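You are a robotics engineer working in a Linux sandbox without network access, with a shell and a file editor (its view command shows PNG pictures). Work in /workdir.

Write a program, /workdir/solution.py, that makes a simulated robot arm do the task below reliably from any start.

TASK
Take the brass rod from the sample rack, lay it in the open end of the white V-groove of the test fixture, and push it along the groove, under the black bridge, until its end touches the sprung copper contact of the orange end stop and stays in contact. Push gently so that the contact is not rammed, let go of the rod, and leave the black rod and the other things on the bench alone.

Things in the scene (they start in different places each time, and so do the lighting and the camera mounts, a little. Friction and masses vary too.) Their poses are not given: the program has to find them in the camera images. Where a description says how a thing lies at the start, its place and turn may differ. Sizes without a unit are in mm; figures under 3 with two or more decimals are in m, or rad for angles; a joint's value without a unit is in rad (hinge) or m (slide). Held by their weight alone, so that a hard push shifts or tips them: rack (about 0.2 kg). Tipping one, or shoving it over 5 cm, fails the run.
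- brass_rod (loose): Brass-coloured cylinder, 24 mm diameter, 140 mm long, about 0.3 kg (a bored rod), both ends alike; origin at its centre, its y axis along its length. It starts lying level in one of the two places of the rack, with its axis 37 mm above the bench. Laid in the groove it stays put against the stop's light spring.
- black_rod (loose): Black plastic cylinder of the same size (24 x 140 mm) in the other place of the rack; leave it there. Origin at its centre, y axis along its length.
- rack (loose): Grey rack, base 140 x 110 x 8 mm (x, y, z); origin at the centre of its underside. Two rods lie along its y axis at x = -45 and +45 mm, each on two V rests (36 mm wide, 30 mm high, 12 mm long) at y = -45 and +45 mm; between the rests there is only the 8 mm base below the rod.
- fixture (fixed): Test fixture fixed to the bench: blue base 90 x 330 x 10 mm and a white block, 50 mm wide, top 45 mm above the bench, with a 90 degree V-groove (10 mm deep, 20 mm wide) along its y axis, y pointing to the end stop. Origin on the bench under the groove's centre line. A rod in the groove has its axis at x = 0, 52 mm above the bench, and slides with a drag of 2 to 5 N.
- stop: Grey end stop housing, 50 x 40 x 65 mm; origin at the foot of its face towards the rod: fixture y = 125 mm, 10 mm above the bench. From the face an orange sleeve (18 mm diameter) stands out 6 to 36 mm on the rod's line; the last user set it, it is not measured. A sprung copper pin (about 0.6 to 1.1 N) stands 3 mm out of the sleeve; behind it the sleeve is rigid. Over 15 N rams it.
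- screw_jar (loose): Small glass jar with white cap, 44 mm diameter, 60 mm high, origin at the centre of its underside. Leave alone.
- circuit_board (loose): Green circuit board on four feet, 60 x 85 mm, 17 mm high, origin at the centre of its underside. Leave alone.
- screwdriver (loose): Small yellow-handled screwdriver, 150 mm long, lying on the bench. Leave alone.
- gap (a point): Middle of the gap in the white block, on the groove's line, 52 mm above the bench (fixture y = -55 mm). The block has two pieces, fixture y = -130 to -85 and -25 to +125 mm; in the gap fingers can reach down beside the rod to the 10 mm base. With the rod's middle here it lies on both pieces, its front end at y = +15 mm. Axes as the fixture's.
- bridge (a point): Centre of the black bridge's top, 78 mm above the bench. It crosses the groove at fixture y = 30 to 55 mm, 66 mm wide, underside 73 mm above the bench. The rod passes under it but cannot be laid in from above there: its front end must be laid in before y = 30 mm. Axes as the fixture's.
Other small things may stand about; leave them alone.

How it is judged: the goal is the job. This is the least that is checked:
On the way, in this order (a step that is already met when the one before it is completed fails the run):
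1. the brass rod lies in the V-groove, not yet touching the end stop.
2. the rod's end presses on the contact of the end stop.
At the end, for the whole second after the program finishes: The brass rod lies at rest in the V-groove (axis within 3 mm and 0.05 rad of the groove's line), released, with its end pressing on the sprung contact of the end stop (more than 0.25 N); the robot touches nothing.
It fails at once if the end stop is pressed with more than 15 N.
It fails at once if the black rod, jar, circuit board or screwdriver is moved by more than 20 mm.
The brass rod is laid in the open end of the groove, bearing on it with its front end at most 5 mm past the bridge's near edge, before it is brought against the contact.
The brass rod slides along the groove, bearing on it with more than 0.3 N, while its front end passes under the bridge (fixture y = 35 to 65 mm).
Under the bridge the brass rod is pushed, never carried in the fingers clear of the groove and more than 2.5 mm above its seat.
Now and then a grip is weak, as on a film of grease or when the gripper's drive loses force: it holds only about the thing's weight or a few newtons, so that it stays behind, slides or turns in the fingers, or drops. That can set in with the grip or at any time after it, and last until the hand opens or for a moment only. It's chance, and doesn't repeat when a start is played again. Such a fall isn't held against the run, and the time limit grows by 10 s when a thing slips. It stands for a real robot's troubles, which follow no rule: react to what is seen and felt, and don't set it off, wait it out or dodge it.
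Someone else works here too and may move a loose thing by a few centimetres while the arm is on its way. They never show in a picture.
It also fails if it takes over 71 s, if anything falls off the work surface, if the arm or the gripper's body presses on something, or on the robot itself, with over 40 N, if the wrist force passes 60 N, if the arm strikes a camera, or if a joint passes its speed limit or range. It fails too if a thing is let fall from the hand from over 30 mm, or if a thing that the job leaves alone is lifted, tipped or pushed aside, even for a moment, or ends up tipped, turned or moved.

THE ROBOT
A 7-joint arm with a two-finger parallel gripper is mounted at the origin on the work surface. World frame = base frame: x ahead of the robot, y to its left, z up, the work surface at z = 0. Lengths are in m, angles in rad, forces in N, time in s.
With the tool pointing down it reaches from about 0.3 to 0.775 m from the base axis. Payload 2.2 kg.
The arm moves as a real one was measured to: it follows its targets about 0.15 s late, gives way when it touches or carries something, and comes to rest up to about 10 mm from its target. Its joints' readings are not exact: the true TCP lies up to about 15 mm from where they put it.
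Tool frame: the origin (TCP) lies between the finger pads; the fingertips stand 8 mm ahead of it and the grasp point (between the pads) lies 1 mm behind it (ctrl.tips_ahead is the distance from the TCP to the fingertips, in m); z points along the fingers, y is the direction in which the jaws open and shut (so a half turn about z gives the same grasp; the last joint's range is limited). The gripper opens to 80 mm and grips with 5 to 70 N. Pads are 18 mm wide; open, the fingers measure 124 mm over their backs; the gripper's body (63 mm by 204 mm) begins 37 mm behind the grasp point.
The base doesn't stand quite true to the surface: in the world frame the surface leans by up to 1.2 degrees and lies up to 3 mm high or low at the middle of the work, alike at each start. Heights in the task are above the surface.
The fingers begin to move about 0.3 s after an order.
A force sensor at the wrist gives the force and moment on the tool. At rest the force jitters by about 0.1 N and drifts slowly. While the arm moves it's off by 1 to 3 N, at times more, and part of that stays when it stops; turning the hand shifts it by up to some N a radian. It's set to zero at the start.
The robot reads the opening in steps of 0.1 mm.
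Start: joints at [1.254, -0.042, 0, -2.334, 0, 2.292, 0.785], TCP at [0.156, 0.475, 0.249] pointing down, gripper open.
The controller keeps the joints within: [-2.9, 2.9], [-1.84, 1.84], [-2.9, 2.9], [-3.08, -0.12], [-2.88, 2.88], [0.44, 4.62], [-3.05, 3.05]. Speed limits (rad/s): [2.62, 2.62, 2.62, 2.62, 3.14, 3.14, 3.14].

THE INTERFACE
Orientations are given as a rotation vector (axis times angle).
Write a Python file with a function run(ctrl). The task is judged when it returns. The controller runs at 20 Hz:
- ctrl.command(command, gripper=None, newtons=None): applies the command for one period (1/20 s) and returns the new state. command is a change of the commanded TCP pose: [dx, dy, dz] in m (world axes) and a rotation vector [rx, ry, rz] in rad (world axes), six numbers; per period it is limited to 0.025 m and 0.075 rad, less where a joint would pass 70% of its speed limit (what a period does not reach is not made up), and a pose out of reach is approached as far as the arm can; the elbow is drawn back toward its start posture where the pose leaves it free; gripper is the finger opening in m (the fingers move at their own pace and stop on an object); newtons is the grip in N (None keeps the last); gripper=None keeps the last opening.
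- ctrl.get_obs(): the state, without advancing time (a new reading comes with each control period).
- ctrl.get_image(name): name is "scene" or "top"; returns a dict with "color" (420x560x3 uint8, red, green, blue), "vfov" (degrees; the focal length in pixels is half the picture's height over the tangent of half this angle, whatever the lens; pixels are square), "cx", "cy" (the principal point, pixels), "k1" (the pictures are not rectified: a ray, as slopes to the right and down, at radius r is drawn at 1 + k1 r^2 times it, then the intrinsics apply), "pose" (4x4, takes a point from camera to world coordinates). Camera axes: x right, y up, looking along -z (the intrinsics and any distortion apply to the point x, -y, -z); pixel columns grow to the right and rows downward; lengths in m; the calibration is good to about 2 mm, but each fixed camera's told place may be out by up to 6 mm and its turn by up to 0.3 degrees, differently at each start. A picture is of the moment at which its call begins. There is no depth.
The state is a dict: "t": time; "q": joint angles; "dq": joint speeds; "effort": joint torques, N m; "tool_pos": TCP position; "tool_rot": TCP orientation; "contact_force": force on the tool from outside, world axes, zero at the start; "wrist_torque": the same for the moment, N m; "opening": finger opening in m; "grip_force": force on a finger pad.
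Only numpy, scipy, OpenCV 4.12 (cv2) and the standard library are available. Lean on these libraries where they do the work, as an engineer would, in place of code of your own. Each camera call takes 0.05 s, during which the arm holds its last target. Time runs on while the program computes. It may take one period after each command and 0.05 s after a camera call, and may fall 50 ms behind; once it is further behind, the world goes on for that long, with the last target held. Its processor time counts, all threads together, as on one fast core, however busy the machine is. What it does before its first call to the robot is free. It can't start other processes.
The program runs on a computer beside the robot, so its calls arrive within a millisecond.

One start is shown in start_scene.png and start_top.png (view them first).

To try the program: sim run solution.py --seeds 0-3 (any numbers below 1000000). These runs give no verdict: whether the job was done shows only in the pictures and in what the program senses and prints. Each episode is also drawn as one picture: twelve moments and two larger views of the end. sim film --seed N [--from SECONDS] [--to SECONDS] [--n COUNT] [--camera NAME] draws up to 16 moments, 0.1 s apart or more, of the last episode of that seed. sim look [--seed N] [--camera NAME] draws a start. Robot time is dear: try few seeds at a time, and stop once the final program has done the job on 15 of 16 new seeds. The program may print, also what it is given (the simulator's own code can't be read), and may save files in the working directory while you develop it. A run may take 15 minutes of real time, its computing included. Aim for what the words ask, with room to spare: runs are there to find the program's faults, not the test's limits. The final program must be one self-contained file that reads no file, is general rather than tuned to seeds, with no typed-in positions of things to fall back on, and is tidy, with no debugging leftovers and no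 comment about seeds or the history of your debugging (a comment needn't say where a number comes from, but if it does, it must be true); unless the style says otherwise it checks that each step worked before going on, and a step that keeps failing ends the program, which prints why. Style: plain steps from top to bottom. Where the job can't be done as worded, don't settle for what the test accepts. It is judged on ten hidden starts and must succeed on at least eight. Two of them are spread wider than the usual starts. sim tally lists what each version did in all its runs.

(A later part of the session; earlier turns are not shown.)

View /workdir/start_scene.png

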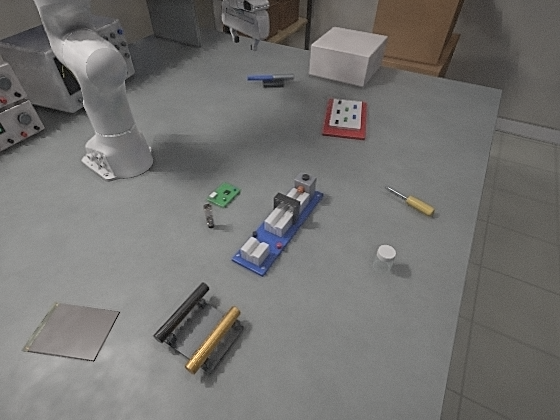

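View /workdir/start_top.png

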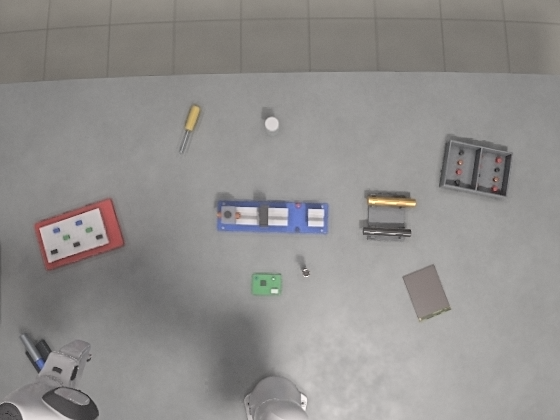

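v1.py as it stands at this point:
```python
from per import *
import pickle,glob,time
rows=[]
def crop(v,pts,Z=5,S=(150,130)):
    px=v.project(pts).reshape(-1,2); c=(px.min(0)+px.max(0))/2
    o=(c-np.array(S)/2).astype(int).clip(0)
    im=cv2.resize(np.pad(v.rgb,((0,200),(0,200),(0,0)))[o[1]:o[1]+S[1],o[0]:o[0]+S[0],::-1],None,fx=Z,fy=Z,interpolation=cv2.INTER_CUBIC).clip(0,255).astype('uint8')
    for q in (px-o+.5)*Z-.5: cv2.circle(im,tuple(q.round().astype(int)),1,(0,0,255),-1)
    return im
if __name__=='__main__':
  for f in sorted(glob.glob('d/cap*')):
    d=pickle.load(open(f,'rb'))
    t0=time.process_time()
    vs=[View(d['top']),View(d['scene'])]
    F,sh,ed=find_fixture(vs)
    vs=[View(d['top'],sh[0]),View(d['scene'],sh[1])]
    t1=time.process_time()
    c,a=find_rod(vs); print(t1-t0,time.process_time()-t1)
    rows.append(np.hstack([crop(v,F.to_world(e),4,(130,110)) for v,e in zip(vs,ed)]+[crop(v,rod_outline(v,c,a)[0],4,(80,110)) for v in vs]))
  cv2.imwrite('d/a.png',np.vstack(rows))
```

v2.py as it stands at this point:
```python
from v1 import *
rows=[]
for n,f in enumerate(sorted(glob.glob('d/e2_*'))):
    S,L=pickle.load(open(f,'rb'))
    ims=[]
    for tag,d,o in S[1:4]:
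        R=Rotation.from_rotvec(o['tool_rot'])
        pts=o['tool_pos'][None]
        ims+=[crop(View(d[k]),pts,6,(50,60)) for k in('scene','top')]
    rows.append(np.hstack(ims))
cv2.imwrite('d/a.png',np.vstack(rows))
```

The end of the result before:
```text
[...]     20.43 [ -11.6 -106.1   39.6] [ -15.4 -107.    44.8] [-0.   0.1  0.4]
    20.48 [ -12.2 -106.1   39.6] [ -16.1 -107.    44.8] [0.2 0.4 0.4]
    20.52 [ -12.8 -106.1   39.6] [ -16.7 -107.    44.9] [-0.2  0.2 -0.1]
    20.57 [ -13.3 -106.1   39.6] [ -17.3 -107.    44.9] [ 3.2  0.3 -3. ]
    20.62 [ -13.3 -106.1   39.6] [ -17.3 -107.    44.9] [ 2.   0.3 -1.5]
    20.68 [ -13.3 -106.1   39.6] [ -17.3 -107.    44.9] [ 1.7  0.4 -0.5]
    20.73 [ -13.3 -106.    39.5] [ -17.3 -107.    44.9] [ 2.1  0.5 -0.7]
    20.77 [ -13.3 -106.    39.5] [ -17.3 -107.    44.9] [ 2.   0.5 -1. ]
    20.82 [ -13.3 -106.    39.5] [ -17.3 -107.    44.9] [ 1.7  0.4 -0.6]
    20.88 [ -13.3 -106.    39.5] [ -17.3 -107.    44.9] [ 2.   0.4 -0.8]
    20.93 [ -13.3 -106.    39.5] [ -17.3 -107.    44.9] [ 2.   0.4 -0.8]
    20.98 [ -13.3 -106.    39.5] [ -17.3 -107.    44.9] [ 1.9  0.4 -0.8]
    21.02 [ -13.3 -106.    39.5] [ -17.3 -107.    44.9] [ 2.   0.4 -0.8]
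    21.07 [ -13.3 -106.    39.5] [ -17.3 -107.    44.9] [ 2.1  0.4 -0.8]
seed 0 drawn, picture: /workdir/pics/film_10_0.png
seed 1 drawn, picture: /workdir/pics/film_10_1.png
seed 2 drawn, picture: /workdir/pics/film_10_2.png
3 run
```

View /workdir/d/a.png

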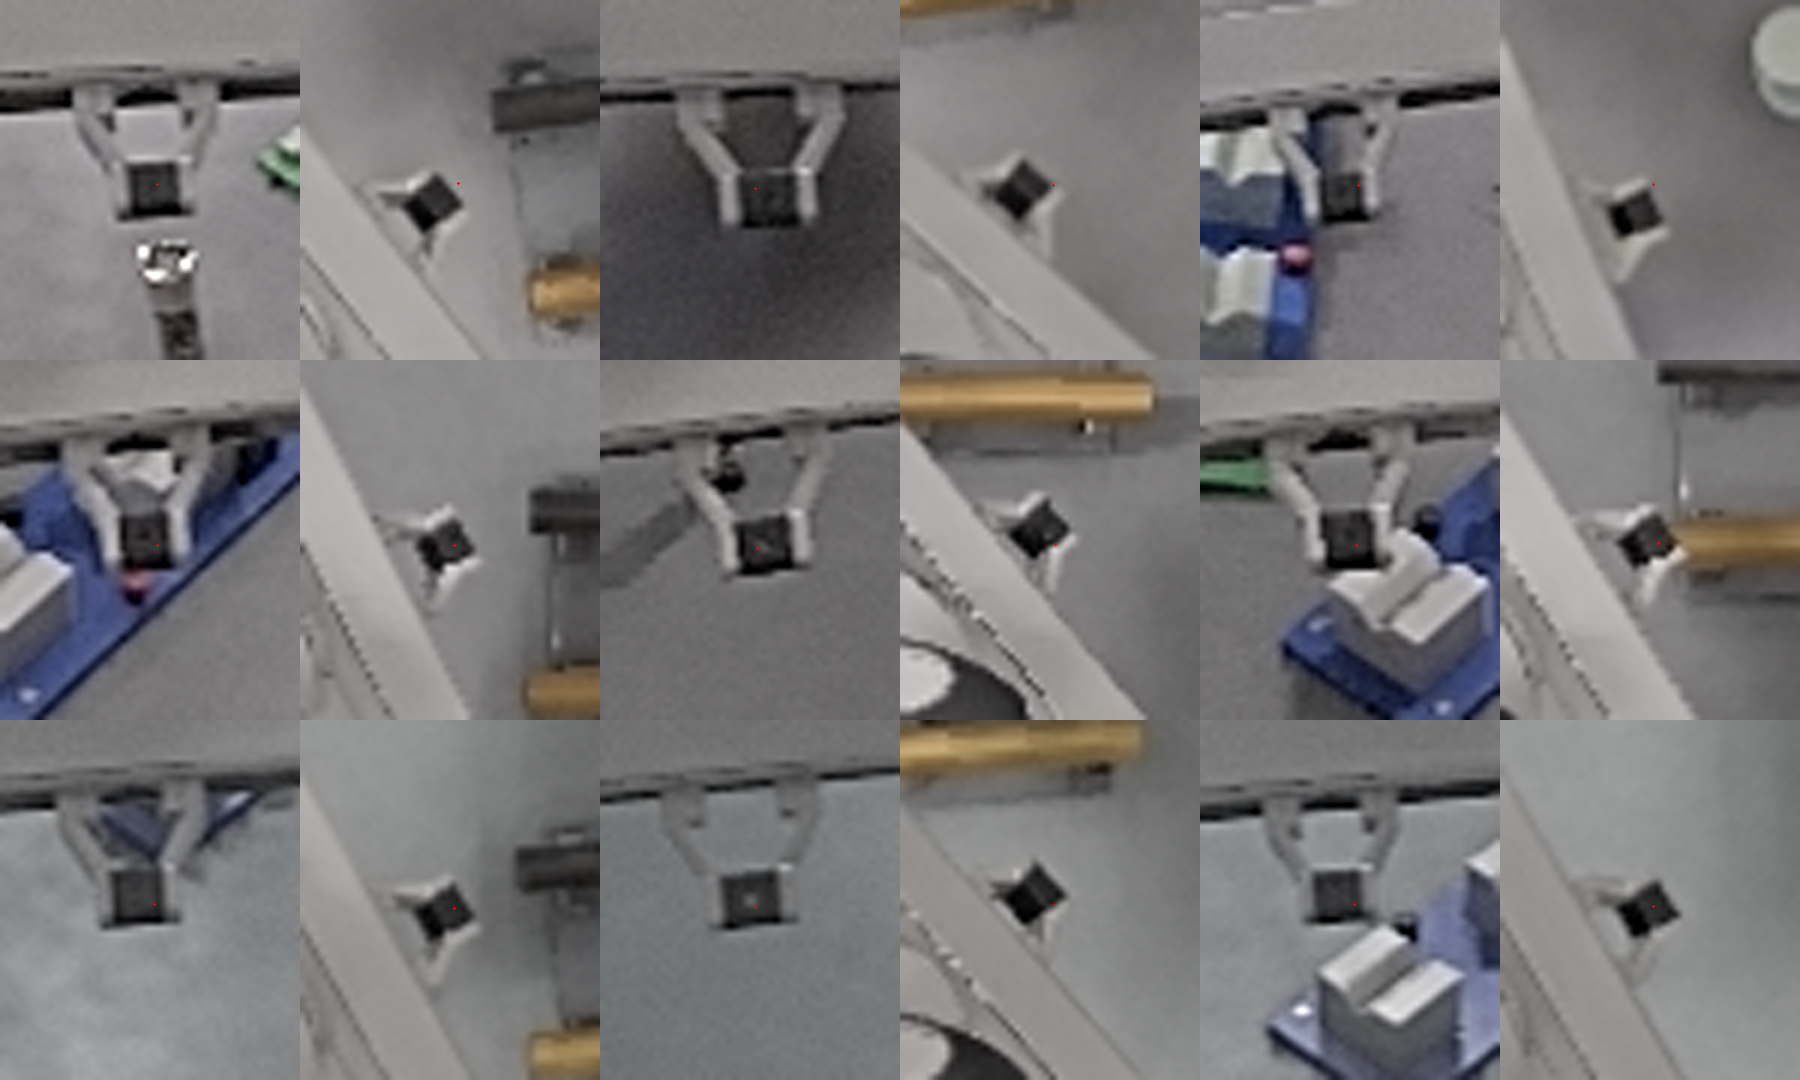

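```bash
cd /workdir; cat > tip.py <<'E'

def triangulate(views, pixels):
    rays = [v.rays(px) for v, px in zip(views, pixels)]
    across = [np.eye(3) - np.outer(r, r) for r in rays]
    point = np.linalg.solve(sum(across), sum(a @ v.eye for a, v in zip(across, views)))
    return point, sum(np.linalg.norm(a @ (point - v.eye)) for a, v in zip(across, views))

def find_fingertips(views, tool):
    zoom, pixels = 4, []
    corners = np.array([[x, y, z] for x in (-1, 1) for y in (-1, 1) for z in (-1, 1)])
    for view in views:
        centre = view.project(tool.origin)
        def silhouette(half):
            px = (view.project(tool.to_world(corners * half)) - centre) * zoom + 48
            return cv2.fillConvexPoly(np.zeros((97, 97), np.float32), cv2.convexHull((px * 16).astype(np.int32)), 1, shift=4)
        pads = silhouette([0.0085, 0.0075, 0.0085])
        rim = silhouette([0.011, 0.0115, 0.011]) - pads
        grey = np.log(cv2.getRectSubPix(view.rgb, (49, 49), tuple(centre)).max(2) + 10)
        grey = cv2.resize(grey, None, fx=zoom, fy=zoom, interpolation=cv2.INTER_LINEAR)
        score = cv2.filter2D(grey, -1, rim / rim.sum() - pads / pads.sum())[48:-48, 48:-48]
        _, best, _, at = cv2.minMaxLoc(score)
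        pixels.append(centre + (np.array(at) - (len(score) - 1) / 2) / zoom)
        print('  s',round(best,2),end='')
    return triangulate(views, pixels)
E
cat > v2.py <<'E'
from v1 import *
exec(open('tip.py').read())
for n,f in enumerate(sorted(glob.glob('d/e2_*'))):
    S,L=pickle.load(open(f,'rb'))
    d=S[0][1]; vs=[View(d['top']),View(d['scene'])]
    F,sh,ed=find_fixture(vs)
    mk=lambda d:[View(d['top'],sh[0]),View(d['scene'],sh[1])]
    find_rod(mk(d))
    for tag,d,o in S[1:4]:
        T=Frame(o['tool_pos'],Rotation.from_rotvec(o['tool_rot']))
        p,gap=find_fingertips(mk(d),T)
        print(tag,((p-T.origin)@F.matrix*1e3).round(1),round(gap*1e3,1))
d=pickle.load(open('d/cap3_445503.pkl','rb')); vs=[View(d['top']),View(d['scene'])]
print(triangulate(vs,[(300.5,273.5),(207.5,208)]),vs[1].on_plane(np.array([210,231.]),-0.01))
E
python3 v2.py
```

```text
[ 5.762e+02  2.476e+02 -1.380e+01  3.000e-01 -6.000e+00  2.730e+02
 -1.000e-01] 0.2284470154982735 [np.float32(0.79), np.float32(0.88)]
rod [ 380.7 -261.    27.5 1671.9   12.8] 0.4340935659589794 [np.float64(1.0), np.float64(1.0)]
  s 0.93  s 0.8rack [ -7.1  12.  -14.8] 1.5
  s 0.81  s 0.63rack2 [ -4.   10.1 -17.2] 4.8
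  s 0.86  s 0.76fix [ -5.8  13.4 -18.6] 1.8
[ 573.9   60.     5.2  -12.     1.9 -241.7    5.3] 0.27979575021071085 [np.float32(0.91), np.float32(0.92)]
rod [ 593.7 -220.7   45.1 1612.8  -48.8] 0.42715181239047045 [np.float64(1.0), np.float64(1.0)]
  s 0.77  s 0.8rack [-3.4  2.6 -2.6] 0.2
  s 0.89  s 0.86rack2 [ 1.1  5.7 -3. ] 1.5
  s 0.77  s 0.92fix [-3.   3.4 -2.2] 0.1
[ 557.1  173.2    6.6   -8.1   -5.9 -294.2    6.1] 0.17612845042730135 [np.float32(0.89), np.float32(0.93)]
rod [ 565.2 -244.9   47.3 1646.8  -52.4] 0.4314651572644338 [np.float64(1.0), np.float64(1.0)]
  s 0.8  s 0.55rack [-5.8  1.9 -2.5] 0.3
  s 0.94  s 0.61rack2 [-1.6  5.3 -1.5] 4.5
  s 0.92  s 0.62fix [-5.1  0.1  0.3] 0.2
(array([ 0.37992994, -0.08449656,  0.06131368]), np.float64(0.0022986855638315895)) [ 0.38553613 -0.09656049 -0.01      ]
```

```bash
cd /workdir; cat > solution.py <<'E'
"""Lay the brass rod in the V-groove and push it gently against the end stop.

All positions are as the two cameras see them together. The arm's readings are
tied to that by finding its fingertips in both pictures. Units: m, rad, N, s.
"""
from collections import deque

import cv2
import numpy as np
from scipy.ndimage import map_coordinates
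from scipy.optimize import least_squares
from scipy.spatial.transform import Rotation

RATE = 20
UP = np.array([0.0, 0.0, 1.0])
STILL = np.zeros(3)

ROD_HALF, ROD_RADIUS = 0.070, 0.012
PAD_HALF = 0.009

# The fixture in its own frame. A box is (half width, y from, y to, z from, z to).
BASE = (0.045, -0.145, 0.185, 0.0, 0.010)
BLOCKS = ((0.025, -0.130, -0.085, 0.010, 0.045), (0.025, -0.025, 0.125, 0.010, 0.045))
BRIDGE_TOP = (0.033, 0.030, 0.055, 0.073, 0.078)
SOLIDS = (BASE, *BLOCKS, (0.033, 0.030, 0.055, 0.010, 0.078), (0.025, 0.125, 0.165, 0.010, 0.075))
GAP_Y, SEAT_Z = -0.055, 0.052

TRAVEL_HEIGHT = 0.120
GRIP_FORCE = 40
SLIDE_SPEED, CREEP_SPEED = 0.018, 0.004


class Failed(Exception):
    """A step did not work."""


def unit(v):
    return v / np.linalg.norm(v, axis=-1, keepdims=True)


class Frame:
    def __init__(self, origin, rotation):
        self.origin, self.rotation = np.asarray(origin, float), rotation
        self.matrix = rotation.as_matrix()
        self.x, self.y, self.z = self.matrix.T

    def to_world(self, points):
        return self.origin + np.asarray(points) @ self.matrix.T

    def to_local(self, points):
        return (points - self.origin) @ self.matrix


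def rod_frame(centre, axis):
    """A frame with y along the rod and x level."""
    x = unit(np.cross(axis, UP))
    return Frame(centre, Rotation.from_matrix(np.column_stack([x, axis, np.cross(x, axis)])))


def seated_rod(fixture, y):
    return Frame(fixture.to_world([0, y, SEAT_Z]), fixture.rotation)


def hand_over(axis):
    """The hand's orientation from above, with the jaws closing across the axis."""
    x = axis if axis[1] >= 0 else -axis
    y = unit(np.cross(x, UP))
    return Rotation.from_matrix(np.column_stack([x, y, np.cross(x, y)]))


# ---------------------------------------------------------------- pictures

class View:
    """The mean of a few pictures from one camera, with the camera's model."""

    def __init__(self, shots, shift):
        shot = shots[0]
        self.rgb = np.mean([s["color"] for s in shots], axis=0, dtype=np.float32)
        self.focal = self.rgb.shape[0] / 2 / np.tan(np.radians(shot["vfov"]) / 2)
        self.k1, self.centre = shot["k1"], np.array([shot["cx"], shot["cy"]])
        self.axes = shot["pose"][:3, :3] * [1, -1, -1]
        self.eye = shot["pose"][:3, 3] + shift
        r, g, b = cv2.split(self.rgb)
        total = r + g + b + 30
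        self.blue = (b - (r + g) / 2) / total
        self.brass = (np.minimum(r, 1.25 * g) - b) / total

    def project(self, points):
        p = (points - self.eye) @ self.axes
        s = p[..., :2] / p[..., 2:]
        return self.centre + self.focal * s * (1 + self.k1 * (s * s).sum(-1, keepdims=True))

    def rays(self, pixels):
        lens = np.array([[self.focal, 0, self.centre[0]], [0, self.focal, self.centre[1]], [0, 0, 1]])
        slopes = cv2.undistortPoints(np.reshape(pixels, (-1, 1, 2)).astype(float), lens,
                                     np.array([self.k1, 0, 0, 0]))
        return unit(np.insert(slopes[:, 0], 2, 1, axis=1) @ self.axes.T)

    def rectangles(self, mask, least_pixels, height):
        """Centre, length, width and long axis of each blob, taken to lie at this height."""
        count, labels, stats, _ = cv2.connectedComponentsWithStats(mask.astype(np.uint8))
        for i in range(1, count):
            if stats[i, cv2.CC_STAT_AREA] >= least_pixels:
                rays = self.rays(cv2.findNonZero((labels == i).astype(np.uint8)))
                points = self.eye + rays * (height - self.eye[2]) / rays[:, 2:]
                centre, size, degrees = cv2.minAreaRect(points[:, :2].astype(np.float32))
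                turn = np.radians(degrees + 90 * (size[1] > size[0]))
                yield np.array([*centre, height]), max(size), min(size), np.array([np.cos(turn), np.sin(turn), 0])


class Cameras:
    def __init__(self, ctrl):
        self.ctrl = ctrl
        self.shifts = np.zeros((2, 3))

    def look(self, count=2):
        """The top view and the scene view."""
        return [View([self.ctrl.get_image(name) for _ in range(count)], shift)
                for name, shift in zip(("top", "scene"), self.shifts)]


def sample(image, pixels):
    return map_coordinates(image, [pixels[..., 1], pixels[..., 0]], order=1, mode="nearest")


def hidden(points, eye, boxes):
    """Which points a box hides from the eye."""
    result = np.zeros(len(points), bool)
    for w, y0, y1, z0, z1 in boxes:
        low = (np.array([-w, y0, z0]) + 3e-4 - points) / (eye - points)
        high = (np.array([w, y1, z1]) - 3e-4 - points) / (eye - points)
        enter, leave = np.minimum(low, high).max(1), np.maximum(low, high).min(1)
        result |= (enter < leave) & (leave > 0)
    return result


# ---------------------------------------------------------------- finding the fixture

def fixture_edges(eye, with_uprights):
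    """Short runs of points along the fixture's edges that can be seen from the eye."""
    lines = []
    for box in (BASE, *BLOCKS, BRIDGE_TOP):
        w, y0, y1, z0, z1 = box
        for s, y in ((-1, y0), (1, y1)):
            z = z0 if box is BASE and s * eye[0] > w else z1
            lines.append(([s * w, y0, z], [s * w, y1, z]))
            z = z0 if box is BASE and s * (eye[1] - y) > 0 else z1
            if box in BLOCKS:
                lines += [([k * 0.010, y, z], [k * w, y, z]) for k in (-1, 1)]
                lines += [([k * w, y, z0], [k * w, y, z1]) for k in (-1, 1) if with_uprights]
            else:
                lines.append(([-w, y, z], [w, y, z]))
    runs = []
    for a, b in np.array(lines):
        n = max(1, round(np.linalg.norm(b - a) / 0.025))
        runs += [a + (b - a) * (i + np.linspace(0.15, 0.85, 7))[:, None] / n for i in range(n)]
    return np.array([run for run in runs if not hidden(run, eye, SOLIDS).any()])


def edge_strengths(view, runs, offsets):
    """Each run's normal in the picture, and the colour step at the offsets along it."""
    normals = unit(runs[:, -1] - runs[:, 0])[:, ::-1] * [1, -1]
    across = normals[:, None, None]
    grid = runs[:, None] + offsets[:, None, None] * across
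    steps = [(sample(plane, grid + 0.6 * across) - sample(plane, grid - 0.6 * across)).mean(2)
             for plane in cv2.split(view.rgb)]
    return normals, np.linalg.norm(steps, axis=0)


def rough_fixture(top):
    """Origin and yaw from the blue base, which shows in the gap but not at the other end."""
    mask = (top.blue - np.median(top.blue) > 0.06).astype(np.uint8)
    mask = cv2.morphologyEx(mask, cv2.MORPH_CLOSE, np.ones((7, 7)))
    plates = [r for r in top.rectangles(mask, 500, BASE[4]) if 0.28 < r[1] < 0.38 and 0.06 < r[2] < 0.13]
    if not plates:
        raise Failed("the fixture's blue base is not in the top picture")
    centre, _, _, axis = min(plates, key=lambda r: abs(r[1] - 0.33))
    middle = (BASE[1] + BASE[2]) / 2
    to_gap = np.outer(GAP_Y - middle + np.array([-0.01, 0, 0.01]), axis)
    if sample(top.blue, top.project(centre - to_gap)).mean() > sample(top.blue, top.project(centre + to_gap)).mean():
        axis = -axis
    return (centre - middle * axis) * [1, 1, 0], np.arctan2(-axis[0], axis[1])


def find_fixture(views):
    """The fixture's frame, and the shifts of the cameras that make their views of it agree."""
    origin, yaw = rough_fixture(views[0])
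    apart = np.outer([-0.5, 0.5], unit(np.cross(views[0].eye - origin, views[1].eye - origin)))
    p = np.array([*origin, 0, 0, yaw, 0])

    def frame(p):
        return Frame(p[:3], Rotation.from_euler("xyz", p[3:6]))

    def drawn(p, k):
        return views[k].project(frame(p).to_world(edges[k]) - p[6] * apart[k])

    def misfit(p):
        errors = [((drawn(p, k)[:, 3] - seen) * normals).sum(1) * weights
                  for k, (seen, normals, weights) in enumerate(targets)]
        return np.concatenate([*errors, p[3:5] / 0.03])

    edges = [fixture_edges(frame(p).to_local(view.eye), k == 1) for k, view in enumerate(views)]
    for reach in (10, 2.5, 2, 1.5):
        targets = []
        offsets = np.linspace(-reach, reach, 41)
        for k, view in enumerate(views):
            runs = drawn(p, k)
            normals, strengths = edge_strengths(view, runs, offsets)
            if reach == 10:
                # At first the drawing moves as a whole, so that no edge takes its neighbour's place.
                moves = np.stack(np.meshgrid(offsets, offsets), -1).reshape(-1, 2)
                score = sum(np.interp(moves @ n, offsets, np.sqrt(s), 0, 0) for n, s in zip(normals, strengths))
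                best, weights = normals @ moves[score.argmax()], np.ones(len(runs))
            else:
                best = offsets[strengths.argmax(1)]
                weights = np.minimum(strengths.max(1) / 30, 1) * (abs(best) < reach)
            targets.append((runs[:, 3] + best[:, None] * normals, normals, weights))
        fit = least_squares(misfit, p, loss="soft_l1", f_scale=0.3, x_scale=0.01, max_nfev=15)
        p = fit.x
    if np.median(abs(fit.fun)) > 0.5 or min(weights.mean() for _, _, weights in targets) < 0.5:
        raise Failed("the fixture's edges do not match the pictures")
    return frame(p), p[6] * apart


def find_sleeve_end(top, fixture):
    """Fixture y of the orange sleeve's free end."""
    ys = np.arange(0.075, 0.126, 0.001)
    pixels = top.project(fixture.to_world([[0, y, SEAT_Z + 0.003] for y in ys]))
    orange = sample(top.brass, pixels)
    orange -= orange[:4].mean()
    if orange.max() < 0.04:
        raise Failed("the orange sleeve is not in the top picture")
    return float(np.clip(ys[np.argmax(orange > orange.max() / 2)], 0.089, 0.119))


# ---------------------------------------------------------------- finding the rod

FLANK_POINTS, END_POINTS = 14, 5
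IS_END = np.arange(2 * (FLANK_POINTS + END_POINTS)) >= 2 * FLANK_POINTS


def rod_outline(view, rod):
    """Points on the rod's silhouette, two flanks and then two ends, and their outward directions."""
    side = unit(np.cross(rod.y, view.eye - rod.origin))
    facing = np.cross(side, rod.y)
    along = np.linspace(-0.062, 0.062, FLANK_POINTS)[:, None]
    arc = np.linspace(-0.6, 0.6, END_POINTS)[:, None]
    points = [rod.origin + along * rod.y + k * ROD_RADIUS * side for k in (-1, 1)]
    for k in (-1, 1):
        end = rod.origin + k * ROD_HALF * rod.y
        rim = -np.sign(k * rod.y @ (view.eye - end))
        points.append(end + ROD_RADIUS * (np.sin(arc) * side + rim * np.cos(arc) * facing))
    outward = np.repeat([-side, side, -rod.y, rod.y], [FLANK_POINTS] * 2 + [END_POINTS] * 2, axis=0)
    return np.vstack(points), outward


class Outline:
    """Where the brass ends in a picture, searched for around an expected rod."""

    def __init__(self, view, rod, obstacles, reach):
        points, outward = rod_outline(view, rod)
        expected = view.project(points)
        self.normals = unit(view.project(points + 0.001 * outward) - expected)
        self.visible = np.ones(len(points), bool)
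        for frame, boxes in obstacles:
            self.visible &= ~hidden(frame.to_local(points), frame.to_local(view.eye), boxes)
        offsets = np.linspace(-reach, reach, 51)
        across = self.normals[:, None]
        grid = expected[:, None] + offsets[:, None] * across
        fall = sample(view.brass, grid - 1.5 * across) - sample(view.brass, grid + 1.5 * across)
        self.offsets = offsets[fall.argmax(1)]
        self.pixels = expected + self.offsets[:, None] * self.normals
        self.found = self.visible & (fall.max(1) > 0.04) & (abs(self.offsets) < reach)
        self.matched = self.found & (abs(self.offsets) < 2)


def fit_rod(views, guess, spread, obstacles):
    """The rod's frame near a guess, and per view the share of its visible outline that matches.

    The spread says how far the guess may be out: sideways, lengthwise, in height, pitch and yaw.
    """
    def moved(p):
        return Frame(guess.to_world(p[:3]), guess.rotation * Rotation.from_rotvec([p[3], 0, p[4]]))

    def misfit(p):
        rod = moved(p)
        errors = [((view.project(rod_outline(view, rod)[0]) - seen.pixels) * seen.normals).sum(1) * seen.found
                  for view, seen in zip(views, outlines)]
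        return np.concatenate([*errors, 2 * p / spread])

    p = np.zeros(5)
    for reach in (12, 6, 4):
        outlines = [Outline(view, moved(p), obstacles, reach) for view in views]
        p = least_squares(misfit, p, loss="soft_l1", f_scale=0.7, x_scale=0.01, max_nfev=12).x
    outlines = [Outline(view, moved(p), obstacles, 4) for view in views]
    return moved(p), [seen.matched.sum() / max(seen.visible.sum(), 8) for seen in outlines]


def find_rod(views, fixture):
    """The brass rod wherever it lies in the open, or None."""
    top = views[0]
    mask = top.brass - np.median(top.brass) > 0.07
    fits = [fit_rod(views, rod_frame(centre, axis), [0.03, 0.03, 0.03, 0.3, 0.3], [(fixture, SOLIDS)])
            for centre, length, width, axis in top.rectangles(mask, 150, fixture.origin[2] + 0.035)
            if 0.105 < length < 0.19 and width < 0.05]
    fits = [(rod, match) for rod, match in fits if match[0] > 0.7 and match[1] > 0.4]
    return max(fits, key=lambda fit: sum(fit[1]))[0] if fits else None


def rod_has_moved(before, now, rod, obstacles):
    """Whether a flank or an end that showed in the earlier view is gone from its place."""
    old, new = Outline(before, rod, obstacles, 5), Outline(now, rod, obstacles, 5)
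    same = new.found & (abs(new.offsets - old.offsets) < 2)
    parts = [old.matched & part for part in (IS_END, ~IS_END)]
    return any(part.sum() >= 3 and same[part].mean() < 0.5 for part in parts)


def find_rod_in_groove(views, fixture, y, hand):
    """Fixture y of the middle of the rod, which is expected near y; None if it is not seated."""
    rod, match = fit_rod(views, seated_rod(fixture, y), [0.004, 0.05, 0.002, 0.02, 0.05],
                         [(fixture, SOLIDS), hand])
    x, y, z = fixture.to_local(rod.origin)
    seated = match[1] > 0.5 and abs(x) < 0.005 and abs(z - SEAT_Z) < 0.006 and rod.y @ fixture.y > np.cos(0.08)
    return y if seated else None


# ---------------------------------------------------------------- finding the fingertips

def find_fingertips(views, tool):
    """The TCP from the black pads of the shut fingers, searched for around the tool frame; or None."""
    zoom, half = 4, 48
    corners = np.array([[x, y, z] for x in (-1, 1) for y in (-1, 1) for z in (-1, 1)])

    def silhouette(view, size):
        pixels = (view.project(tool.to_world(corners * size)) - view.project(tool.origin)) * zoom + half
        hull = cv2.convexHull((pixels * 16).astype(np.int32))
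        return cv2.fillConvexPoly(np.zeros((2 * half + 1,) * 2, np.float32), hull, 1, shift=4)

    across_rays = []
    for view in views:
        expected = view.project(tool.origin)
        pads = silhouette(view, [0.0085, 0.0075, 0.0085])
        rim = silhouette(view, [0.011, 0.0115, 0.011]) - pads
        brightness = np.log(cv2.getRectSubPix(view.rgb, (49, 49), tuple(expected)).max(2) + 10)
        brightness = cv2.resize(brightness, None, fx=zoom, fy=zoom)
        contrast = cv2.filter2D(brightness, -1, rim / rim.sum() - pads / pads.sum())[half:-half, half:-half]
        _, best, _, at = cv2.minMaxLoc(contrast)
        if best < 0.25:
            return None
        ray = view.rays(expected + (np.array(at) - (len(contrast) - 1) / 2) / zoom)[0]
        across_rays.append(np.eye(3) - np.outer(ray, ray))
    point = np.linalg.solve(sum(across_rays), sum(a @ view.eye for a, view in zip(across_rays, views)))
    miss = sum(np.linalg.norm(a @ (point - view.eye)) for a, view in zip(across_rays, views))
    return point if miss < 0.007 else None


# ---------------------------------------------------------------- the arm

class Arm:
    """Moves the TCP along a reference, with integral action against the arm's friction and sag."""

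    def __init__(self, ctrl):
        self.ctrl = ctrl
        self.state = ctrl.get_obs()
        self.offset = np.zeros(3)
        self.goal, self.turn = self.tool.origin, self.tool.rotation
        self.references = deque([(self.goal, self.turn)] * 4, maxlen=4)
        self.forces = deque([self.state["contact_force"]], maxlen=8)
        self.carrying = False

    @property
    def tool(self):
        return Frame(self.state["tool_pos"] + self.offset, Rotation.from_rotvec(self.state["tool_rot"]))

    @property
    def hand(self):
        """Fingers, gripper body and wrist as an obstacle to the cameras' sight."""
        inner = self.state["opening"] / 2
        outer = inner + 0.026
        return self.tool, ((0.016, inner - 0.003, outer, -0.04, 0.013), (0.016, -outer, 0.003 - inner, -0.04, 0.013),
                           (0.036, -0.108, 0.108, -0.13, -0.033), (0.062, -0.11, 0.11, -0.33, -0.10))

    def force(self, periods=8):
        return np.mean(list(self.forces)[-periods:], axis=0)

    def correct(self, error):
        """The TCP is this far from where it was thought to be."""
        self.offset = self.offset + error
        self.goal = self.goal + error
        self.references = deque([(goal + error, turn) for goal, turn in self.references], maxlen=4)

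    def step(self, delta=STILL, spin=STILL, gain=0.15, **grip):
        due, due_turn = self.references[0]
        tool = self.tool
        lag = np.clip(due - tool.origin, -0.005, 0.005)
        twist = np.clip((due_turn * tool.rotation.inv()).as_rotvec(), -0.03, 0.03)
        self.state = self.ctrl.command([*(delta + gain * lag), *(spin + gain * twist)], **grip)
        self.goal, self.turn = self.goal + delta, Rotation.from_rotvec(spin) * self.turn
        self.references.append((self.goal, self.turn))
        self.forces.append(self.state["contact_force"])
        if self.carrying and self.state["opening"] < 1.5 * ROD_RADIUS:
            self.carrying = False
            raise Failed("the rod slipped out of the fingers")

    def wait(self, seconds, **options):
        for _ in range(round(seconds * RATE)):
            self.step(**options)

    def settle(self, tolerance=0.001):
        self.wait(0.2)
        for _ in range(RATE):
            if np.linalg.norm(self.goal - self.tool.origin) < tolerance:
                break
            self.step()

    def move(self, goal, turn=None, **grip):
        """A smooth straight move through free space."""
        delta = goal - self.goal
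        spin = STILL if turn is None else (turn * self.turn.inv()).as_rotvec()
        distance = np.linalg.norm(delta)
        seconds = max(distance / 0.25, np.linalg.norm(spin) / 0.7, np.sqrt(5 * distance), 0.2)
        for share in np.diff(-np.cos(np.linspace(0, np.pi, round(seconds * RATE) + 1)) / 2):
            self.step(delta * share, spin * share, gain=0.15 if distance < 0.06 else 0, **grip)

    def rise(self, height, **grip):
        if self.goal[2] < height:
            self.move(np.array([*self.goal[:2], height]), **grip)

    def feel(self, goal, speed, limit, free=None):
        """Go slowly toward the goal. True if a force of over the limit, beyond the free one, stops it."""
        free = self.force() if free is None else free
        delta = goal - self.goal
        count = int(np.linalg.norm(delta) / speed * RATE) + 1
        for _ in range(count):
            self.step(delta / count)
            if (free - self.force(2)) @ unit(delta) > limit:
                return True
        return False

    def set_fingers(self, opening, force=GRIP_FORCE, gain=0.15):
        """Order an opening and wait until the fingers have stopped."""
        self.wait(0.45, gain=gain, gripper=opening, newtons=force)
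        for _ in range(2 * RATE):
            before = self.state["opening"]
            self.step(gain=gain)
            if abs(self.state["opening"] - before) < 0.0002:
                break


# ---------------------------------------------------------------- the steps

def survey(cameras):
    """Find the fixture, the sleeve and the rod while the arm is out of the way."""
    for _ in range(3):
        views = cameras.look(3)
        try:
            fixture, shifts = find_fixture(views)
            for view, shift in zip(views, shifts):
                view.eye = view.eye + shift
            sleeve_y = find_sleeve_end(views[0], fixture)
            cameras.shifts = shifts
            return fixture, sleeve_y, find_rod(views, fixture), views
        except Failed as error:
            reason = error
    raise reason


def calibrate_hand(arm, cameras, fixture):
    """Show the shut fingers to both cameras, near the groove's open end, until two sightings agree."""
    spot = fixture.to_world([0, -0.20, 0]) + 0.16 * UP
    errors = []
    for aside in ([0, 0, 0], [0, -0.04, 0], [-0.04, -0.04, 0], [-0.04, 0, 0.02], [0.03, -0.07, 0.02]):
        arm.move(spot + aside, Rotation.from_euler("xz", [-0.85, 0.35]) * hand_over(np.array([0, 1.0, 0])), gripper=0)
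        arm.settle(0.002)
        arm.wait(0.2, gain=0)
        tips = find_fingertips(cameras.look(), arm.tool)
        if tips is not None:
            error = tips - arm.tool.origin
            agreeing = [other for other in errors if np.linalg.norm(other - error) < 0.004]
            if agreeing:
                arm.correct(np.mean([error, *agreeing], axis=0))
                return
            errors.append(error)
    raise Failed("the fingertips could not be found in the pictures")


def look_for_rod(arm, cameras, fixture, home):
    """Take the arm out of the cameras' way and find the rod, once it lies still."""
    aside = np.array([arm.goal[0], arm.goal[1] + 0.27, home.origin[2]])
    reach = np.linalg.norm(aside[:2])
    aside[:2] *= np.clip(reach, 0.40, 0.62) / reach
    arm.rise(fixture.origin[2] + TRAVEL_HEIGHT)
    for place in (aside, home.origin):
        arm.move(place, home.rotation)
        last = None
        for _ in range(12):
            views = cameras.look(1)
            rod = find_rod(views, fixture)
            if rod is None and last is None:
                arm.wait(0.2)
                views = cameras.look()
                rod = find_rod(views, fixture)
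                if rod is None:
                    break
            if rod and last and np.linalg.norm(rod.origin - last.origin) < 0.002:
                return rod, views
            last = rod
            arm.wait(0.3)
    raise Failed("the brass rod is not to be seen lying still")


def pick_rod(arm, cameras, fixture, rod, scene):
    """Grip the rod at its middle and check that it comes along."""
    # A slope this small is within the error of the fit.
    axis = unit(rod.y * [1, 1, 0]) if abs(rod.y[2]) < 0.12 else rod.y
    turn = hand_over(axis)
    ahead = turn.apply(UP)
    grasp = rod.origin + 0.002 * ahead

    def check_rod_is_there():
        if rod_has_moved(scene, cameras.look(1)[1], rod, [(fixture, SOLIDS), arm.hand]):
            raise Failed("the rod has been moved")

    above = grasp - 0.05 * ahead
    arm.move(np.array([*above[:2], max(above[2], fixture.origin[2] + TRAVEL_HEIGHT)]), turn, gripper=0.048)
    arm.move(above)
    arm.settle(0.002)
    check_rod_is_there()
    if arm.feel(grasp, 0.03, 4):
        if (grasp - arm.tool.origin) @ ahead > 0.008:
            raise Failed("something is in the fingers' way")
        arm.move(arm.tool.origin - 0.002 * ahead)
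    arm.settle(0.0007)
    check_rod_is_there()
    arm.wait(0.2, gain=0)
    empty = arm.force(4)

    arm.set_fingers(0, gain=0)
    if abs(arm.state["opening"] - 2 * ROD_RADIUS) > 0.004:
        raise Failed("the fingers did not close on the rod")
    arm.carrying = True
    arm.move(arm.goal + 0.018 * UP)
    arm.wait(0.4)
    if (empty - arm.force(4))[2] < 1.2:
        raise Failed("the rod's weight is not on the hand")


def lay_rod(arm, cameras, fixture):
    """Carry the rod over the gap, see how it sits in the fingers, and lower it until it bears."""
    seat = fixture.to_world([0, GAP_Y, SEAT_Z])
    arm.rise(fixture.origin[2] + TRAVEL_HEIGHT)
    arm.move(seat + (TRAVEL_HEIGHT - SEAT_Z) * UP, hand_over(fixture.y))
    arm.move(seat + 0.035 * UP)
    arm.settle(0.002)

    tool = arm.tool
    expected = rod_frame(tool.origin, tool.x * np.sign(tool.x @ fixture.y))
    rod, match = fit_rod(cameras.look(1), expected, [0.002, 0.03, 0.004, 0.2, 0.01], [(fixture, SOLIDS), arm.hand])
    if match[1] < 0.5:
        rod = expected
    pitch = np.arcsin(rod.y @ fixture.z)
    level = Rotation.from_rotvec(-pitch * fixture.x * (abs(pitch) > 0.08))
    seated_tcp = seat + level.apply(tool.origin - rod.origin)
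    arm.move(seated_tcp + 0.028 * UP, level * arm.turn)

    hanging = arm.force()
    if not (arm.feel(seated_tcp + 0.010 * UP, 0.025, 4.5, hanging)
            or arm.feel(seated_tcp - 0.012 * UP, 0.010, 4.5, hanging)):
        raise Failed("the rod did not meet the groove")


def release_rod(arm):
    arm.carrying = False
    arm.set_fingers(0.044, gain=0)
    arm.move(arm.tool.origin + 0.045 * UP)


def set_rod_down(arm, fixture):
    """After a failed step, let go of whatever is still held only once it rests on something."""
    if arm.carrying:
        arm.carrying = False
        arm.feel(np.array([*arm.goal[:2], fixture.origin[2] + ROD_RADIUS]), 0.02, 4)
    if arm.state["opening"] < 0.036:
        arm.set_fingers(0.044, gain=0)


def bring_rod_to_groove(arm, cameras, fixture, home, rod, views):
    """Pick and lay the rod, anew after a slip or a miss. Returns the fixture y of its middle."""
    for attempt in range(5):
        if attempt or rod is None:
            rod, views = look_for_rod(arm, cameras, fixture, home)
            rod_y = find_rod_in_groove(views, fixture, fixture.to_local(rod.origin)[1], arm.hand)
            if rod_y is not None and abs(rod_y - GAP_Y) < 0.03:
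                return rod_y
        try:
            pick_rod(arm, cameras, fixture, rod, views[1])
            lay_rod(arm, cameras, fixture)
            release_rod(arm)
            rod_y = find_rod_in_groove(cameras.look(), fixture, GAP_Y, arm.hand)
            if rod_y is None:
                raise Failed("the rod does not lie in the groove")
            return rod_y
        except Failed as error:
            print(f"Attempt {attempt + 1} at laying the rod: {error}.")
            set_rod_down(arm, fixture)
    raise Failed("the rod could not be laid in the groove")


def take_height_from_rod(arm, fixture, rod_y):
    """Touch the top of the rod with the shut fingers, for their exact height over the groove."""
    top = fixture.to_world([0, rod_y - 0.035, SEAT_Z + ROD_RADIUS + arm.ctrl.tips_ahead])
    if np.linalg.norm((top - arm.goal)[:2]) > 0.07:
        arm.move(top + 0.06 * UP, hand_over(fixture.y), gripper=0)
    arm.move(top + 0.022 * UP, hand_over(fixture.y), gripper=0)
    arm.set_fingers(0)
    if not arm.feel(top - 0.010 * UP, 0.014, 2.5):
        raise Failed("the fingers did not find the top of the rod")
    arm.correct((top - arm.tool.origin)[2] * UP)
    arm.move(top + 0.012 * UP)


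def push_rod(arm, fixture, rod_y, sleeve_y):
    """Push the rod's rear end with the shut fingers until the sleeve holds it. True if that was felt."""
    def behind(middle_y, above=0.0):
        return fixture.to_world([0, middle_y - ROD_HALF - PAD_HALF, SEAT_Z + arm.ctrl.tips_ahead + above])

    arm.move(behind(rod_y - 0.011, 0.024))
    if arm.feel(behind(rod_y - 0.011), 0.025, 4):
        raise Failed("something is in the fingers' way behind the rod")
    arm.settle()
    free = arm.force(4)

    home_y = sleeve_y - ROD_HALF
    blocked = arm.feel(behind(max(home_y - 0.013, rod_y - 0.010)), SLIDE_SPEED, 9, free)
    drag = np.clip((free - arm.force()) @ fixture.y, 2, 6)

    # The pin's spring is too light to tell from the drag, so the rod goes on until it stands against the sleeve.
    track = deque(maxlen=8)
    while not blocked and (behind(home_y + 0.018) - arm.goal) @ fixture.y > 0:
        arm.step(fixture.y * CREEP_SPEED / RATE)
        track.append(arm.tool.origin @ fixture.y)
        extra = (free - arm.force(4)) @ fixture.y - drag
        standing = len(track) == track.maxlen and track[-1] - track[0] < 0.0004
        blocked = extra > 6 or (extra > 3 and standing)

    arm.move(arm.tool.origin - 0.012 * fixture.y)
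    arm.move(arm.goal + 0.07 * UP)
    return blocked


def push_rod_home(arm, cameras, fixture, rod_y, sleeve_y):
    """Push until the stop has been felt and the rod is seen at the sleeve."""
    for _ in range(3):
        felt = push_rod(arm, fixture, rod_y, sleeve_y)
        pushed_y = fixture.to_local(arm.goal)[1] + 0.012 + PAD_HALF + ROD_HALF
        rod_y = find_rod_in_groove(cameras.look(), fixture, pushed_y, arm.hand)
        if rod_y is None:
            raise Failed("after the push the rod is not seen in the groove")
        if felt and rod_y + ROD_HALF > sleeve_y - 0.007:
            return
        print("The rod is not at the stop yet.")
    raise Failed("the rod does not reach the stop")


def run(ctrl):
    arm, cameras = Arm(ctrl), Cameras(ctrl)
    home = arm.tool
    try:
        fixture, sleeve_y, rod, views = survey(cameras)
        calibrate_hand(arm, cameras, fixture)
        rod_y = bring_rod_to_groove(arm, cameras, fixture, home, rod, views)
        take_height_from_rod(arm, fixture, rod_y)
        push_rod_home(arm, cameras, fixture, rod_y, sleeve_y)
        print("Done: the rod lies in the groove against the stop.")
    except Failed as error:
        print(f"Stopped: {error}.")
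E
cat > dbg.py <<'E'

import pickle as _pk
_run=run; _L=[]; _I=[]; _G={}
def _mm(v): return np.round(np.array(v)*1e3,1)
def _wrap(name,show):
    f=globals()[name]
    def g(*a,**k):
        try: r=f(*a,**k)
        except Failed as e:
            print('  %.1f'%_G['c'].get_obs()['t'],name,'FAILED',e); raise
        s=show(r,*a); _L.append(('ev',name))
        if s is not None: print('  %.1f'%_G['c'].get_obs()['t'],name,s)
        return r
    globals()[name]=g
def _sv(r,*a): _G['F']=r[0]; return (_mm(r[0].origin),r[0].rotation.as_euler('xyz').round(3),'sleeve',r[1])
_wrap('survey',_sv)
_wrap('find_fingertips',lambda r,v,t: 'none' if r is None else _mm(r-t.origin))
_wrap('fit_rod',lambda r,v,g,*a: (_mm(_G['F'].to_local(r[0].origin) if 'F' in _G else r[0].origin),'d',_mm(g.to_local(r[0].origin)),r[0].y.round(3),np.round(r[1],2)))
_st=lambda r,arm,*a:(_mm(_G['F'].to_local(arm.tool.origin)),(arm.force(2)@_G['F'].matrix).round(1),arm.state['wrist_torque'].round(3),round(arm.state['opening'],4),round(arm.state['grip_force'],1),r)
for _n in ('pick_rod','lay_rod','push_rod'): _wrap(_n,_st)
_wrap('take_height_from_rod',lambda r,arm,*a:_mm(arm.offset))
_sf=Arm.set_fingers
def _sf2(self,o,*a,**k):
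    f=self.force(4); p=self.tool.origin; _sf(self,o,*a,**k)
    if o==0 and self.state['opening']>.01: print('  grip dF',((self.force(2)-f)@self.tool.matrix).round(1),'dp',_mm(self.tool.to_local(p)))
Arm.set_fingers=_sf2
class _C:
    def __init__(s,c): s.c=c; s.tips_ahead=c.tips_ahead
    def get_obs(s): return s.c.get_obs()
    def get_image(s,n):
        i=s.c.get_image(n); _I.append((s.c.get_obs(),n,i)); return i
    def command(s,c,**k):
        k=_hook(s,k)
        o=s.c.command(c,**k); _L.append(o); return o
def _hook(s,k): return k
def run(ctrl):
    _G['c']=ctrl; c=_C(ctrl)
    try: _run(c)
    finally:
        c.get_image('top'); c.get_image('scene')
        k=int(_I[0][2]['pose'][0,3]*1e6); print('  log',k)
        F=_G.get('F')
        _pk.dump((_L,_I,F and (F.origin,F.matrix)),open('/workdir/d/r_%d.pkl'%k,'wb'))
E
cat > off.py <<'E'
from solution import *
import pickle,glob
for f in sorted(glob.glob('d/cap*')):
    d=pickle.load(open(f,'rb'))
    class C:
        def get_image(s,n): return d[n][0]
    F,s,rod,v=survey(Cameras(C())); print(F.origin,s,rod.origin,rod.y)
E
python3 off.py && cat solution.py dbg.py > t.py && sim run t.py --seeds 0-1
```

```text
[0.5571065  0.17324475 0.00663891] 0.089 [ 0.56521781 -0.24533742  0.04863337] [-0.0788683   0.99485586 -0.06357363]
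[ 0.45827442  0.15401987 -0.00235661] 0.11200000000000003 [ 0.50354471 -0.230096    0.03954909] [ 0.0361946   0.99817325 -0.04837476]
[0.57400839 0.05993518 0.00539865] 0.10200000000000002 [ 0.59386    -0.22079754  0.04503237] [-0.04026648  0.99797979 -0.04914208]
[ 0.57582894  0.24770951 -0.01395916] 0.09800000000000002 [ 0.38112719 -0.26150279  0.02849051] [-0.09730617  0.99525307 -0.00168178]
seed 0: ran (35.75 s, 0.2 s of it while the program computed)
  peaks (forces smoothed over 0.04 s; joint_speed as a share of its limit): {'wrist_N': 5.45, 'joint_speed': 0.69}
  printed:
      0.4 fit_rod (array([ 565.3, -245. ,   47.8]), 'd', array([0.1, 1.3, 6.2]), array([-0.083,  0.995, -0.046]), array([0.97, 0.95]))
      0.4 survey (array([557.1, 173.2,   6.6]), array([-0.008, -0.006, -0.294]), 'sleeve', 0.089)
      3.8 find_fingertips [-3.6  1.7  2.4]
      5.7 find_fingertips [-3.9  2.2  1. ]
      grip dF [-0.7 -0.5 -0.9] dp [-0.1  0.3 -0.2]
      13.2 pick_rod (array([ 134.1, -398.6,   48.2]), array([-0.4,  0.1, -3.4]), array([-0.052,  0.053, -0.003]), 0.0232, 40.0, None)
      16.1 fit_rod (array([  5.5, -63.2,  86.9]), 'd', array([ 5.6, -9.2,  0.8]), array([ 0.286,  0.934, -0.214]), array([0.64, 0.65]))
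      17.8 lay_rod (array([ -6.2, -45. ,  63.3]), array([-0. ,  0.8,  1.6]), array([-0.44 ,  0.077,  0.017]), 0.0232, 40.0, None)
      19.1 fit_rod (array([ -1.2, -47.6,  52.2]), 'd', array([-1.2,  7.4,  0.2]), array([ 0.284,  0.959, -0.007]), array([0.  , 0.89]))
      22.2 take_height_from_rod [-3.8  2.   3.7]
      34.1 push_rod (array([  9.2, -53.3, 114. ]), array([ 0.7, -0. ,  1.6]), array([-0.015, -0.028, -0.003]), 0.0004, 0.0, np.True_)
      34.4 fit_rod (array([-0.7, 29.6, 52.1]), 'd', array([-0.7,  3.9,  0.1]), array([ 0.295,  0.956, -0.008]), array([0.  , 0.91]))
    Done: the rod lies in the groove against the stop.
      log 462970
seed 1: ran (24.69 s, 0.19 s of it while the program computed)
  peaks (forces smoothed over 0.04 s; joint_speed as a share of its limit): {'wrist_N': 6.69, 'joint_speed': 0.69}
  printed:
      0.4 fit_rod (array([ 380.9, -261.4,   28.1]), 'd', array([-0.6,  0. ,  6.9]), array([-0.102,  0.995, -0.004]), array([1.  , 0.95]))
      0.4 survey (array([576.3, 247.6, -13.8]), array([ 0.   , -0.007,  0.273]), 'sleeve', 0.09800000000000002)
      4.0 find_fingertips [ -7.4  13.3 -19.6]
      5.7 find_fingertips [ -7.6  13.3 -19.5]
      grip dF [ 0.2 -0.4 -0.1] dp [ 0.1  0.1 -0.2]
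      12.4 pick_rod (array([-320.9, -441.7,   53.7]), array([ 0.5, -0.3, -2.7]), array([-0.06 ,  0.039,  0.004]), 0.0232, 39.9, None)
      16.7 fit_rod (array([  2. , -66.2,  84.2]), 'd', array([ -0.4, -11. ,   0.3]), array([-0.254,  0.932, -0.259]), array([1.  , 0.65]))
      17.9 lay_rod (array([  0.1, -42.6,  68.3]), array([-3.1,  0.1,  3.4]), array([-0.6  ,  0.645, -0.029]), 0.0232, 39.9, None)
      19.4 fit_rod (array([ -1.2, -93.1,  52. ]), 'd', array([ -1.2, -38.1,   0. ]), array([-0.266,  0.964,  0.003]), array([0.  , 0.59]))
      23.3 take_height_from_rod FAILED the fingers did not find the top of the rod
    Stopped: the fingers did not find the top of the rod.
      log 445503
seed 0 drawn, picture: /workdir/pics/film_12_0.png
seed 1 drawn, picture: /workdir/pics/film_12_1.png
2 run
```

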